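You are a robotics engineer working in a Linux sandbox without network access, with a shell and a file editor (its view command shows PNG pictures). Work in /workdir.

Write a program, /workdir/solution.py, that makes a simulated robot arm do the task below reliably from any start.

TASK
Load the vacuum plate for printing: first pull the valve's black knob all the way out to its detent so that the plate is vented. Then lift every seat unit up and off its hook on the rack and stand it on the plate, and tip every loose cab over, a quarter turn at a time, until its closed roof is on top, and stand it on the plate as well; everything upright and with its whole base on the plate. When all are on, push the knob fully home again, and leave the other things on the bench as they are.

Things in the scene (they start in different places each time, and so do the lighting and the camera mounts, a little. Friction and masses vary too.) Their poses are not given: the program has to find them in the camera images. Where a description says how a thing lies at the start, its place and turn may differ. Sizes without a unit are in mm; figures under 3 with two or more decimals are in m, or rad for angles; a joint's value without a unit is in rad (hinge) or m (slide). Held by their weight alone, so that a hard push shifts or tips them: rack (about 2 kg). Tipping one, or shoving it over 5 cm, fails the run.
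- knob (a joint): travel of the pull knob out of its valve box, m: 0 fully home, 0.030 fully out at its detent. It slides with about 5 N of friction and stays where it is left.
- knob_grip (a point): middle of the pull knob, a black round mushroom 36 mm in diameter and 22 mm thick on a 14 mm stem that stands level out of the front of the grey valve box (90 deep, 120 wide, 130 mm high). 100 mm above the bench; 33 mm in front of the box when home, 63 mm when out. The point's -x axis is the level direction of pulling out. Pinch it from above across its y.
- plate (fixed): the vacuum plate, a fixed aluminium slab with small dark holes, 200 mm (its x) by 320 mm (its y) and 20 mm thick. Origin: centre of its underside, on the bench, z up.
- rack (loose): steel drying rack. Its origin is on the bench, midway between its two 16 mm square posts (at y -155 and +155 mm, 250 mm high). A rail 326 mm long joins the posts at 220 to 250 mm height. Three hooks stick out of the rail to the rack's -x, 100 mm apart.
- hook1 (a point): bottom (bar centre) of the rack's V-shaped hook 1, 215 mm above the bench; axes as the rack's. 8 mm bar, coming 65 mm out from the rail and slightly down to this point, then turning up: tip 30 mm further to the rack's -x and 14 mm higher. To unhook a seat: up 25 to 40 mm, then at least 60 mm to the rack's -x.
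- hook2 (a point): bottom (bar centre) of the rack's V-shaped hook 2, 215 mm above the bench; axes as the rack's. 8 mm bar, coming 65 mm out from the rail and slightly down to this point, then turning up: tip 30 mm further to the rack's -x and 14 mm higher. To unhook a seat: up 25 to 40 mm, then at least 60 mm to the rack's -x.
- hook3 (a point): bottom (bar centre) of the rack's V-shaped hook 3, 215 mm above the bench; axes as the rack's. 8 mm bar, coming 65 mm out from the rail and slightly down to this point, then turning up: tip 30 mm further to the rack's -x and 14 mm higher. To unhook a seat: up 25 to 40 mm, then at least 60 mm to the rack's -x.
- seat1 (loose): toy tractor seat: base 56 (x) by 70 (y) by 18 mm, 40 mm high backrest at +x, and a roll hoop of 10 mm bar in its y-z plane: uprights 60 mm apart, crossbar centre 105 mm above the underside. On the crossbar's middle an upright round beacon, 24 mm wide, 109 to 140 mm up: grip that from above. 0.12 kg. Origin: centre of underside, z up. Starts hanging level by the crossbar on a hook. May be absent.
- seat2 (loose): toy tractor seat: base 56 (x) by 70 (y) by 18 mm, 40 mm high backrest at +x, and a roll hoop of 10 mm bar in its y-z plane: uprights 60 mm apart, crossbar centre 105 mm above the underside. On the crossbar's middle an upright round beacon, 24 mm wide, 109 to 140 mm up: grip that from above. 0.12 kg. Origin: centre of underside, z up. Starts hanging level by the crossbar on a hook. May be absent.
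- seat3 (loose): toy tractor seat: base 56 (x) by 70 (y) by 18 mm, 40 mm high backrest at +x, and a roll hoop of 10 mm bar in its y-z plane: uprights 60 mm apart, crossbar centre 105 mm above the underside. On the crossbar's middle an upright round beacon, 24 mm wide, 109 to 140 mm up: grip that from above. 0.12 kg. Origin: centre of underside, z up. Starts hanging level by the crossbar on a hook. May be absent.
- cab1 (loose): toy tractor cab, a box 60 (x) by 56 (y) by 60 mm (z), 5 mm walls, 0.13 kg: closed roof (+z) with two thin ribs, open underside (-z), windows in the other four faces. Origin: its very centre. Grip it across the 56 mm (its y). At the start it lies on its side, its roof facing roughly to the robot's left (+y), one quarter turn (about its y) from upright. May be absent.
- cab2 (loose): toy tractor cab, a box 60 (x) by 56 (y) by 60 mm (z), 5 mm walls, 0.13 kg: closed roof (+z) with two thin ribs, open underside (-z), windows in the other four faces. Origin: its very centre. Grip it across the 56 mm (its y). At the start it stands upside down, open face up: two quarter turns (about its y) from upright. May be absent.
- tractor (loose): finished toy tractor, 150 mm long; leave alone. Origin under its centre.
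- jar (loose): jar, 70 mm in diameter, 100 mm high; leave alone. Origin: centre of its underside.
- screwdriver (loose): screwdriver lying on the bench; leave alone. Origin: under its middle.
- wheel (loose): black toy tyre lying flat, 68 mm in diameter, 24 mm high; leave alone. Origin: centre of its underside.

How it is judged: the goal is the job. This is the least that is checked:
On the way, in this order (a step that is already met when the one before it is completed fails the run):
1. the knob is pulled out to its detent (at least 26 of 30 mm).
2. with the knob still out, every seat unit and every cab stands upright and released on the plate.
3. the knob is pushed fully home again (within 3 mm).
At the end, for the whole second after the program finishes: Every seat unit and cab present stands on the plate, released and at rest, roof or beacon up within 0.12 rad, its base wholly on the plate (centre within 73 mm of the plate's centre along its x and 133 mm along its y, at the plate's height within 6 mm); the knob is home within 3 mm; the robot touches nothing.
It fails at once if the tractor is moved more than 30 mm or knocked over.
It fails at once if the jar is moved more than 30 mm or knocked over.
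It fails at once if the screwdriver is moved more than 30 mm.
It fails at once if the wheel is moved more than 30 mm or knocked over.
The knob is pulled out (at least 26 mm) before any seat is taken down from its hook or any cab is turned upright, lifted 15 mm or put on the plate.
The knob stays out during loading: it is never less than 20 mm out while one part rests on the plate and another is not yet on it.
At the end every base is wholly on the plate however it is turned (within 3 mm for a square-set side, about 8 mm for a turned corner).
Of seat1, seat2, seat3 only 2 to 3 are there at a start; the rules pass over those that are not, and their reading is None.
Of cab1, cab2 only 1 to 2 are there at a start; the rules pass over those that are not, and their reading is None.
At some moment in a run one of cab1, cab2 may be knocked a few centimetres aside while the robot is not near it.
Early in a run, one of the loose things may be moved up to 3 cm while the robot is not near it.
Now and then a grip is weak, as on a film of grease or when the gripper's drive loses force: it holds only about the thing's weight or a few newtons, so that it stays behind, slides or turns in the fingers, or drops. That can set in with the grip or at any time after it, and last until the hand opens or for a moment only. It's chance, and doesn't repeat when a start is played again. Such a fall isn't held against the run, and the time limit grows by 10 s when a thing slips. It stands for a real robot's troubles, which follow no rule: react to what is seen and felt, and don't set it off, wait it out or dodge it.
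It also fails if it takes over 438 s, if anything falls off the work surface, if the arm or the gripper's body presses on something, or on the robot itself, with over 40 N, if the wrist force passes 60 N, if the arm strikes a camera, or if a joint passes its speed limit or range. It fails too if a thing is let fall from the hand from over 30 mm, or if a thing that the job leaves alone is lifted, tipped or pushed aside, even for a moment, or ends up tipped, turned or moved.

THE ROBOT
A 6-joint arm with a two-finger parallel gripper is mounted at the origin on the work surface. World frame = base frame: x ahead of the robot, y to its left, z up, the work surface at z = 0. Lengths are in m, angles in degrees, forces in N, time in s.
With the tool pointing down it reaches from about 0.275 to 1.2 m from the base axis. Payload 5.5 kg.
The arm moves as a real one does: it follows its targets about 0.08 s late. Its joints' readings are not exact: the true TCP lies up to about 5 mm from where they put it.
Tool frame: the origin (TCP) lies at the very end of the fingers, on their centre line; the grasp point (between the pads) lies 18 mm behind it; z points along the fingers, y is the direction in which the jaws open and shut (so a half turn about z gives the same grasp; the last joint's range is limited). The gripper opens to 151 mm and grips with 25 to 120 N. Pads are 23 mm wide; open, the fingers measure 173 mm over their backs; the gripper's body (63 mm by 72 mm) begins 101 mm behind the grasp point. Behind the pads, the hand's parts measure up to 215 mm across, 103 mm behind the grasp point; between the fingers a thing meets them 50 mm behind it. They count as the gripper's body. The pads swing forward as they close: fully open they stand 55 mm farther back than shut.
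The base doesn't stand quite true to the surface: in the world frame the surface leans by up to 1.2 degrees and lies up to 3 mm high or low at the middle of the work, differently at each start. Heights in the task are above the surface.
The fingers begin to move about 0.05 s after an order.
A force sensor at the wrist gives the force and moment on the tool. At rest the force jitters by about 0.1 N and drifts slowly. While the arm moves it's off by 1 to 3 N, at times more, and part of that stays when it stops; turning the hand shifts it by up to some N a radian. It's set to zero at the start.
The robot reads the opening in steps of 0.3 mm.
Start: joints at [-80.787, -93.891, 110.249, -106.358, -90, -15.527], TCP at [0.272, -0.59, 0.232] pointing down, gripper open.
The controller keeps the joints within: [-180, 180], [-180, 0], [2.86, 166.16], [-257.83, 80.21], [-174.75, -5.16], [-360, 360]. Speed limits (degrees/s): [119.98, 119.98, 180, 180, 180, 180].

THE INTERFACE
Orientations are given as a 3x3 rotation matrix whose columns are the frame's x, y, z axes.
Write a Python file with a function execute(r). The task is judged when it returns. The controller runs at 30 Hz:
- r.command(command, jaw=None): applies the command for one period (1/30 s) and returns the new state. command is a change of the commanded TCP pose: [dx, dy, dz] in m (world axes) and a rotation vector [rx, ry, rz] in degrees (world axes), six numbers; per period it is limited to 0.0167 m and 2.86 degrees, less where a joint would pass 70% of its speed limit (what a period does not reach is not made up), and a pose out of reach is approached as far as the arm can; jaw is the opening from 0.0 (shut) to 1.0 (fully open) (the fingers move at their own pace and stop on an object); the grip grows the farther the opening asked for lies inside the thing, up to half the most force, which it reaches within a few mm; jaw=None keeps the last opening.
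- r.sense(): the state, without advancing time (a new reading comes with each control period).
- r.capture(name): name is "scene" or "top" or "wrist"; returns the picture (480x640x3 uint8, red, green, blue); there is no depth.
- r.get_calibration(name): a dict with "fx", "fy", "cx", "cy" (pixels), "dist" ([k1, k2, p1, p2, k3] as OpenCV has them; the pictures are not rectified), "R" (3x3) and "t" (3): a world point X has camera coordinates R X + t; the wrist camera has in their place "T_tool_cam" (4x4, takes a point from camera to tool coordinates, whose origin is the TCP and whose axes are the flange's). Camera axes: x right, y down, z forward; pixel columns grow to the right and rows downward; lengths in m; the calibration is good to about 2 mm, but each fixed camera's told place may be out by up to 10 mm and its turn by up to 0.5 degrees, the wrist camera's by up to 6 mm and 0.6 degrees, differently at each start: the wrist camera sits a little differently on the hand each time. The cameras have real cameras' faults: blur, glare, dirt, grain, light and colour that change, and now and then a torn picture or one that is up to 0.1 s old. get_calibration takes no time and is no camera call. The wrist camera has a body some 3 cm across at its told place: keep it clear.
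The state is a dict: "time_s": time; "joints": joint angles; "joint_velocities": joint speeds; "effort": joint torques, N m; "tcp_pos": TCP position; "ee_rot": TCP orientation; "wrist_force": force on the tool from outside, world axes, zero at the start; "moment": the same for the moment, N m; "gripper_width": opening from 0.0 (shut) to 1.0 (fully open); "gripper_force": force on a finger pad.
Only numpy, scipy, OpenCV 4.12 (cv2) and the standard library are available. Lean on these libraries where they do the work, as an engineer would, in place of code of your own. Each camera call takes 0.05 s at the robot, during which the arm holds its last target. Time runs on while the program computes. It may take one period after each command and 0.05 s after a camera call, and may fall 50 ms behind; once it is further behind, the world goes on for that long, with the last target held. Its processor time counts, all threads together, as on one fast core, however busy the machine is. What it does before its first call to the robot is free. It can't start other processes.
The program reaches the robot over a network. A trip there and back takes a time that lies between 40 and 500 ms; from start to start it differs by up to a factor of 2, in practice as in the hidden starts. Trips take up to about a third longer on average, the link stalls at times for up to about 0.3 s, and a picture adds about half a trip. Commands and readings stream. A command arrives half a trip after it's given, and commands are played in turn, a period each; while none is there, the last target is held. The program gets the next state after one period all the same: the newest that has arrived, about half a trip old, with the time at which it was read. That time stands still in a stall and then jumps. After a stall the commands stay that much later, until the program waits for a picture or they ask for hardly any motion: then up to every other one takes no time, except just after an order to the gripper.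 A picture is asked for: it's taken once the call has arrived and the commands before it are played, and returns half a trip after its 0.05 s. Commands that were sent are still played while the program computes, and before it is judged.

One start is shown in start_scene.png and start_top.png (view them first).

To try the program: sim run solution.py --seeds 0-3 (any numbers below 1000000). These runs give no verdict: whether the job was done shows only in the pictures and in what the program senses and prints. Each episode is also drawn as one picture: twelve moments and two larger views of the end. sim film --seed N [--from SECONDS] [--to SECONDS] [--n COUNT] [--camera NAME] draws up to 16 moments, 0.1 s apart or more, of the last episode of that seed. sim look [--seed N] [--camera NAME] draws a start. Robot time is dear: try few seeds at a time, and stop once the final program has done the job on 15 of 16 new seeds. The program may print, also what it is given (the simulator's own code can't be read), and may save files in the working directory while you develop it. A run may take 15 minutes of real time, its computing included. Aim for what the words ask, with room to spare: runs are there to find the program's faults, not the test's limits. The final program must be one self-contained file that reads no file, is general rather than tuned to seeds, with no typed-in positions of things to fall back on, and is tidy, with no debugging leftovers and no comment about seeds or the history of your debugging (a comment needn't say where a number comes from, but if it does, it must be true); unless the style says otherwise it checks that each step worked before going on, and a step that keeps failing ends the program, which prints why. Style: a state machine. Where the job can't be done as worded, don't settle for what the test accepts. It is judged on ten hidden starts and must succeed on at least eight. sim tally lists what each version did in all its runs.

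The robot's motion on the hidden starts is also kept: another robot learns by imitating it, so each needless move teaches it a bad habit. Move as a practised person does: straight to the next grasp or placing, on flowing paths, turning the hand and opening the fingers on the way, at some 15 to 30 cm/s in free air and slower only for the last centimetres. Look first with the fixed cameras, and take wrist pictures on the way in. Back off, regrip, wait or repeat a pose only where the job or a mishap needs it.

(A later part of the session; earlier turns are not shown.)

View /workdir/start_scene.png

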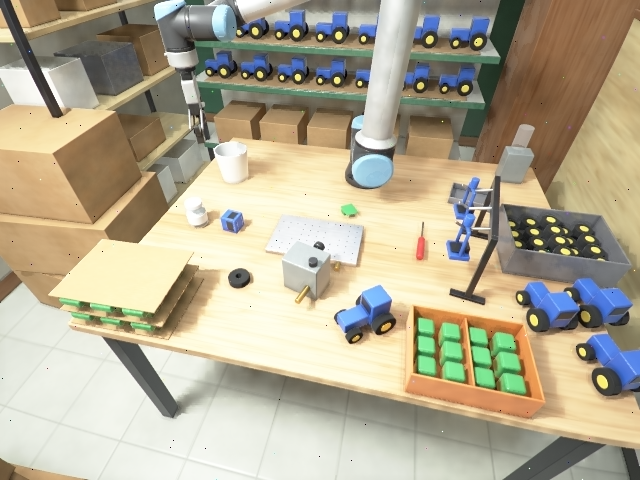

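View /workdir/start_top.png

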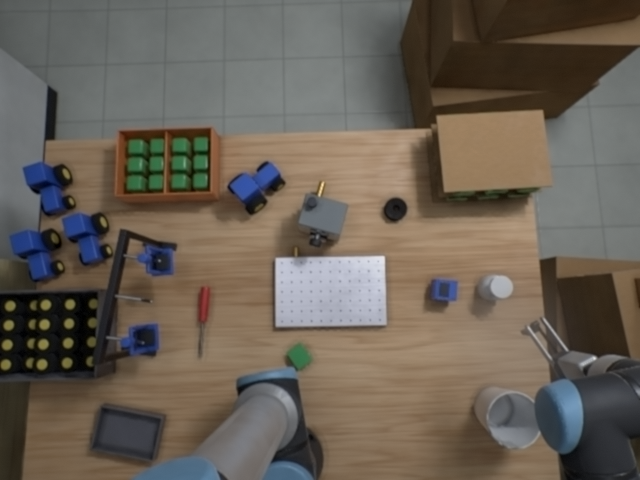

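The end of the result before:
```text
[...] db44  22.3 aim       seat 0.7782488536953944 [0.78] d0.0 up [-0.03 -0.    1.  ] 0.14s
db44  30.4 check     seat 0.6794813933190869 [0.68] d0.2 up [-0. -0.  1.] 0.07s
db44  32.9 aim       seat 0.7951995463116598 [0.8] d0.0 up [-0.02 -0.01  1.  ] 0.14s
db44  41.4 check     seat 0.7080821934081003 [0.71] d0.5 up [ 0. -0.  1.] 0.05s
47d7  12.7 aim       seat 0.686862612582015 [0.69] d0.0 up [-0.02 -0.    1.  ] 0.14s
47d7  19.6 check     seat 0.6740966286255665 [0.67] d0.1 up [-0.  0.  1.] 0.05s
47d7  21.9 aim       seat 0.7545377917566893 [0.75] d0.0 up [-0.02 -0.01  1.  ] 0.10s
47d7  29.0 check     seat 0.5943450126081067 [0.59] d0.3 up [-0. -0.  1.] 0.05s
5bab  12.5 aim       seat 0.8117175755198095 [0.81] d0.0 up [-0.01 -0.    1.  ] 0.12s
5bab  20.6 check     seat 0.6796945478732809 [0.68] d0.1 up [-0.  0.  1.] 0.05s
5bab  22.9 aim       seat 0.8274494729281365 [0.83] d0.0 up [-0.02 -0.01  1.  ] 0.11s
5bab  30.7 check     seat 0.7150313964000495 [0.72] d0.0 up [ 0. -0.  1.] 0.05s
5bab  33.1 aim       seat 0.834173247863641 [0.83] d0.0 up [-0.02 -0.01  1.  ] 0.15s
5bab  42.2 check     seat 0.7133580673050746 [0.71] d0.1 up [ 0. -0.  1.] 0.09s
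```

```bash
cd /workdir && sed -i 's/best_camera/cameras_seeing/' t6.py; python3 t2.py "[0,7,19]" | cut -c1-120; rm -f d/run_1206* d/run_5bab_[12]* d/run_47d7_[12]*; sim run dbg.py --seeds 57,59-63 2>&1 | tee d/o59.txt | grep -v "drawn\|peaks\|printed"; awk 'length>120{print FILENAME":"FNR": "length}' src/*.py
```

```text
0 T36 cpu2.1/0.4 s[0>0 w24 r21/38 t11 @48,120] s[0>0 w24 r24/28 t11 @-48,120] c[45>-45 w56 r28/28 t91 @-60,-108] c[35>-5
7 T39 cpu2.2/0.4 s[0>0 w24 r19/44 t10 @48,120] s[0>0 w24 r18/28 t4 @-48,120] c[0>0 w56 r33/33 t30 @-67,-258] c[35>-55 w5
19 T39 cpu4.2/1.0 s[0>0 w24 r19/26 t12 @48,120] s[0>0 w24 r19/28 t12 @-48,120] c[-45>45 w56 r22/28 t91 @-69,-359] c[-45>
seed 57: ran (80.65 s, 3.84 s of it while the program computed)
    /workdir/d/run_918f.pkl
      0.0 survey     0.96 0.83 0.77 0.38 0.33 0.40 0.83
      1.1 find_knob  0.80 0.65
      4.2 work_knob  feel(free 28.5 lim 37.0)=28.9
      9.1 aim       seat 0.83
     16.0 set_down  seat 0.79 0.79 feel(free 32.5 lim 40.0)=34.1
     18.7 check     seat 0.68
     19.1 aim       seat 0.85
     25.6 set_down  seat 0.85 0.85 feel(free 32.5 lim 40.0)=34.3
     28.4 check     seat 0.73
     28.8 aim       seat 0.83
     36.1 set_down  seat 0.82 0.82 feel(free 32.5 lim 40.0)=34.4
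     38.9 check     seat 0.75
     39.8 aim       cab 0.95 0.95
     46.6 set_down  cab 0.90 0.90 feel(free 32.5 lim 40.0)=34.5
     49.4 check     cab 0.88 0.61 0.88
     54.3 set_down  cab 0.95 0.95 feel(free 32.5 lim 41.1)=35.6
     57.5 check     cab 0.90 0.99 0.96 0.62 0.76 0.60 0.95
     57.9 find_knob cab
     60.2 inspect   cab cab:False seat:True seat:True seat:True
     60.6 aim       cab 0.44 0.73 0.44 0.82
     67.4 set_down  cab 0.81 0.81 feel(free 32.5 lim 41.1)=35.1
     70.4 check     cab 0.62 0.61
     70.9 find_knob cab
     72.6 inspect   cab cab:True seat:True seat:True seat:True
     73.0 work_knob cab feel(free 28.5 lim 37.0)=30.3
     77.4 withdraw  cab cab:True
    Done after 79.1 s: 4 parts stand on the plate.
    peak 29 N
seed 59: ran (73.14 s, 3.28 s of it while the program computed)
    /workdir/d/run_2246.pkl
      0.0 survey     0.96 0.94 0.43 0.46 0.37 0.37 0.94
      1.2 find_knob  0.76 0.84
      4.9 work_knob  feel(free 28.5 lim 37.0)=30.1
     10.0 aim       seat 0.83
     16.9 set_down  seat 0.81 0.81 feel(free 32.5 lim 40.0)=34.3
     19.8 check     seat 0.73
     20.2 aim       seat 0.79
     26.5 set_down  seat 0.84 0.84 feel(free 32.5 lim 40.0)=34.7
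     29.4 check     seat 0.78
     29.8 aim       seat 0.77
     37.4 set_down  seat 0.86 0.86 feel(free 32.5 lim 40.0)=34.8
     40.5 check     seat 0.77
     41.4 aim       cab 0.55 0.96 0.96
     50.5 set_down  cab 0.87 0.87 feel(free 32.5 lim 40.0)=35.4
     53.7 check     cab 0.87 0.43 0.87
     58.6 set_down  cab 0.99 0.99 feel(free 32.5 lim 41.8)=35.4
     62.0 check     cab 0.98 0.98 0.98 0.56 0.55 0.56 0.98
     62.4 find_knob cab
     64.9 inspect   cab cab:True seat:True seat:True seat:True
     65.3 work_knob cab feel(free 28.5 lim 37.0)=30.3
     69.8 withdraw  cab cab:True
    Done after 71.6 s: 4 parts stand on the plate.
    peak 33 N
seed 60: stopped at 37.11 s: the force at the wrist passed 60 N (37.11 s, 2.23 s of it while the program computed)
    /workdir/d/run_ce7b.pkl
      0.0 survey     0.96 0.87 0.84 0.56 0.42 0.44 0.87
      0.9 find_knob  0.87 0.35
      4.3 work_knob  feel(free 28.5 lim 37.0)=30.1
      9.2 aim       seat 0.76
     15.9 set_down  seat 0.74 0.74 feel(free 29.5 lim 40.0)=34.5
     19.6 check     seat 0.66
     19.9 aim       seat 0.81
     26.3 set_down  seat 0.77 0.77 feel(free 32.5 lim 40.0)=34.4
     29.0 check     seat 0.66
     29.7 aim       cab 0.60 0.82 0.82
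    peak 29 N
seed 61: ran (68.37 s, 3.04 s of it while the program computed)
    /workdir/d/run_6666.pkl
      0.0 survey     0.94 0.85 0.75 0.85 0.35 0.27 0.85
      0.9 find_knob  0.78 0.69
      4.1 work_knob  feel(free 28.5 lim 37.0)=30.1
      8.9 aim       seat 0.86
     15.7 set_down  seat 0.80 0.80 feel(free 32.5 lim 40.0)=34.6
     18.4 check     seat 0.67
     18.8 aim       seat 0.84
     25.1 set_down  seat 0.84 0.84 feel(free 32.5 lim 40.0)=34.4
     27.7 check     seat 0.72
     28.0 aim       seat 0.83
     35.6 set_down  seat 0.82 0.82 feel(free 32.5 lim 40.0)=34.8
     38.3 check     seat 0.77
     39.0 aim       cab 0.57 0.96 0.96
     47.0 set_down  cab 0.93 0.93 feel(free 32.5 lim 40.2)=34.6
     49.7 check     cab 0.86 0.53 0.86
     54.8 set_down  cab 1.00 1.00 feel(free 32.5 lim 42.1)=35.3
     57.7 check     cab 0.99 0.96 0.99 0.76 0.75 0.67 0.99
     58.1 find_knob cab
     60.6 inspect   cab cab:True seat:True seat:True seat:True
     60.9 work_knob cab feel(free 28.5 lim 37.0)=30.3
     65.3 withdraw  cab cab:True
    Done after 66.9 s: 4 parts stand on the plate.
    peak 27 N
seed 62: ran (38.48 s, 3.2 s of it while the program computed)
    /workdir/d/run_027c.pkl
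      0.0 survey     0.94 0.84 0.77 0.49 0.36 0.39 0.84
      1.1 find_knob  0.75 0.61
      4.9 work_knob  feel(free 28.5 lim 37.0)=29.6
      9.8 aim       seat 0.80
     16.3 set_down  seat 0.85 0.85 feel(free 32.5 lim 40.0)=34.4
     19.1 check     seat 0.76
     19.5 aim       seat 0.77
     26.0 set_down  seat 0.84 0.84 feel(free 32.5 lim 40.0)=34.1
     28.7 check     seat 0.75
     29.1 aim       seat
    31.4 s, aim: the seat is not where it was expected
     31.4 recover   seat seat:True seat:True 0.30
     32.6 aim       seat
    32.6 s, aim: there is no room to take the seat and set it down
     32.6 recover   seat seat:True seat:True 0.33
     34.3 aim       seat
    34.3 s, aim: there is no room to take the seat and set it down
     34.3 recover   seat seat:True seat:True 0.44
     35.7 aim       seat
    35.7 s, aim: there is no room to take the seat and set it down
     35.7 recover   seat seat:True seat:True 0.21
     36.8 aim       seat
    36.8 s, aim: there is no room to take the seat and set it down
    Stopping: aim keeps failing.
    peak 27 N
seed 63: ran (68.53 s, 3.59 s of it while the program computed)
    /workdir/d/run_04a5.pkl
      0.0 survey     0.99 0.82 0.78 0.61 0.40 0.33 0.82
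      1.0 find_knob  0.75 0.71
      4.3 work_knob  feel(free 27.4 lim 35.9)=29.0
      9.3 aim       seat 0.79
     16.1 set_down  seat 0.81 0.81 feel(free 29.4 lim 40.0)=28.8
     18.0 check     seat 0.68
     18.4 aim       seat 0.80
     24.5 set_down  seat 0.82 0.82 feel(free 25.3 lim 40.0)=27.9
     27.2 check     seat 0.76
     28.1 aim       cab 0.92 0.53 0.92
     35.5 set_down  cab 0.93 0.93 feel(free 32.5 lim 40.0)=33.7
     38.0 check     cab 0.87 0.49 0.88
     38.4 aim       cab 0.96 0.75 0.96
     46.3 set_down  cab 0.75 0.75 feel(free 32.5 lim 40.0)=34.2
     48.9 check     cab 0.78 0.43 0.77
     49.2 pick      cab cab:True
     54.7 set_down  cab 0.98 0.98 feel(free 32.5 lim 40.0)=34.4
     57.3 check     cab 0.88 0.42 0.42 0.54 0.55 0.54 0.89
     57.7 find_knob cab
     60.1 inspect   cab cab:True cab:True seat:True seat:True
     60.5 work_knob cab feel(free 28.5 lim 37.0)=30.3
     64.9 withdraw  cab cab:True cab:True
    Done after 67.0 s: 4 parts stand on the plate.
    peak 30 N
6 run
src/e_plan.py:152: 121
```

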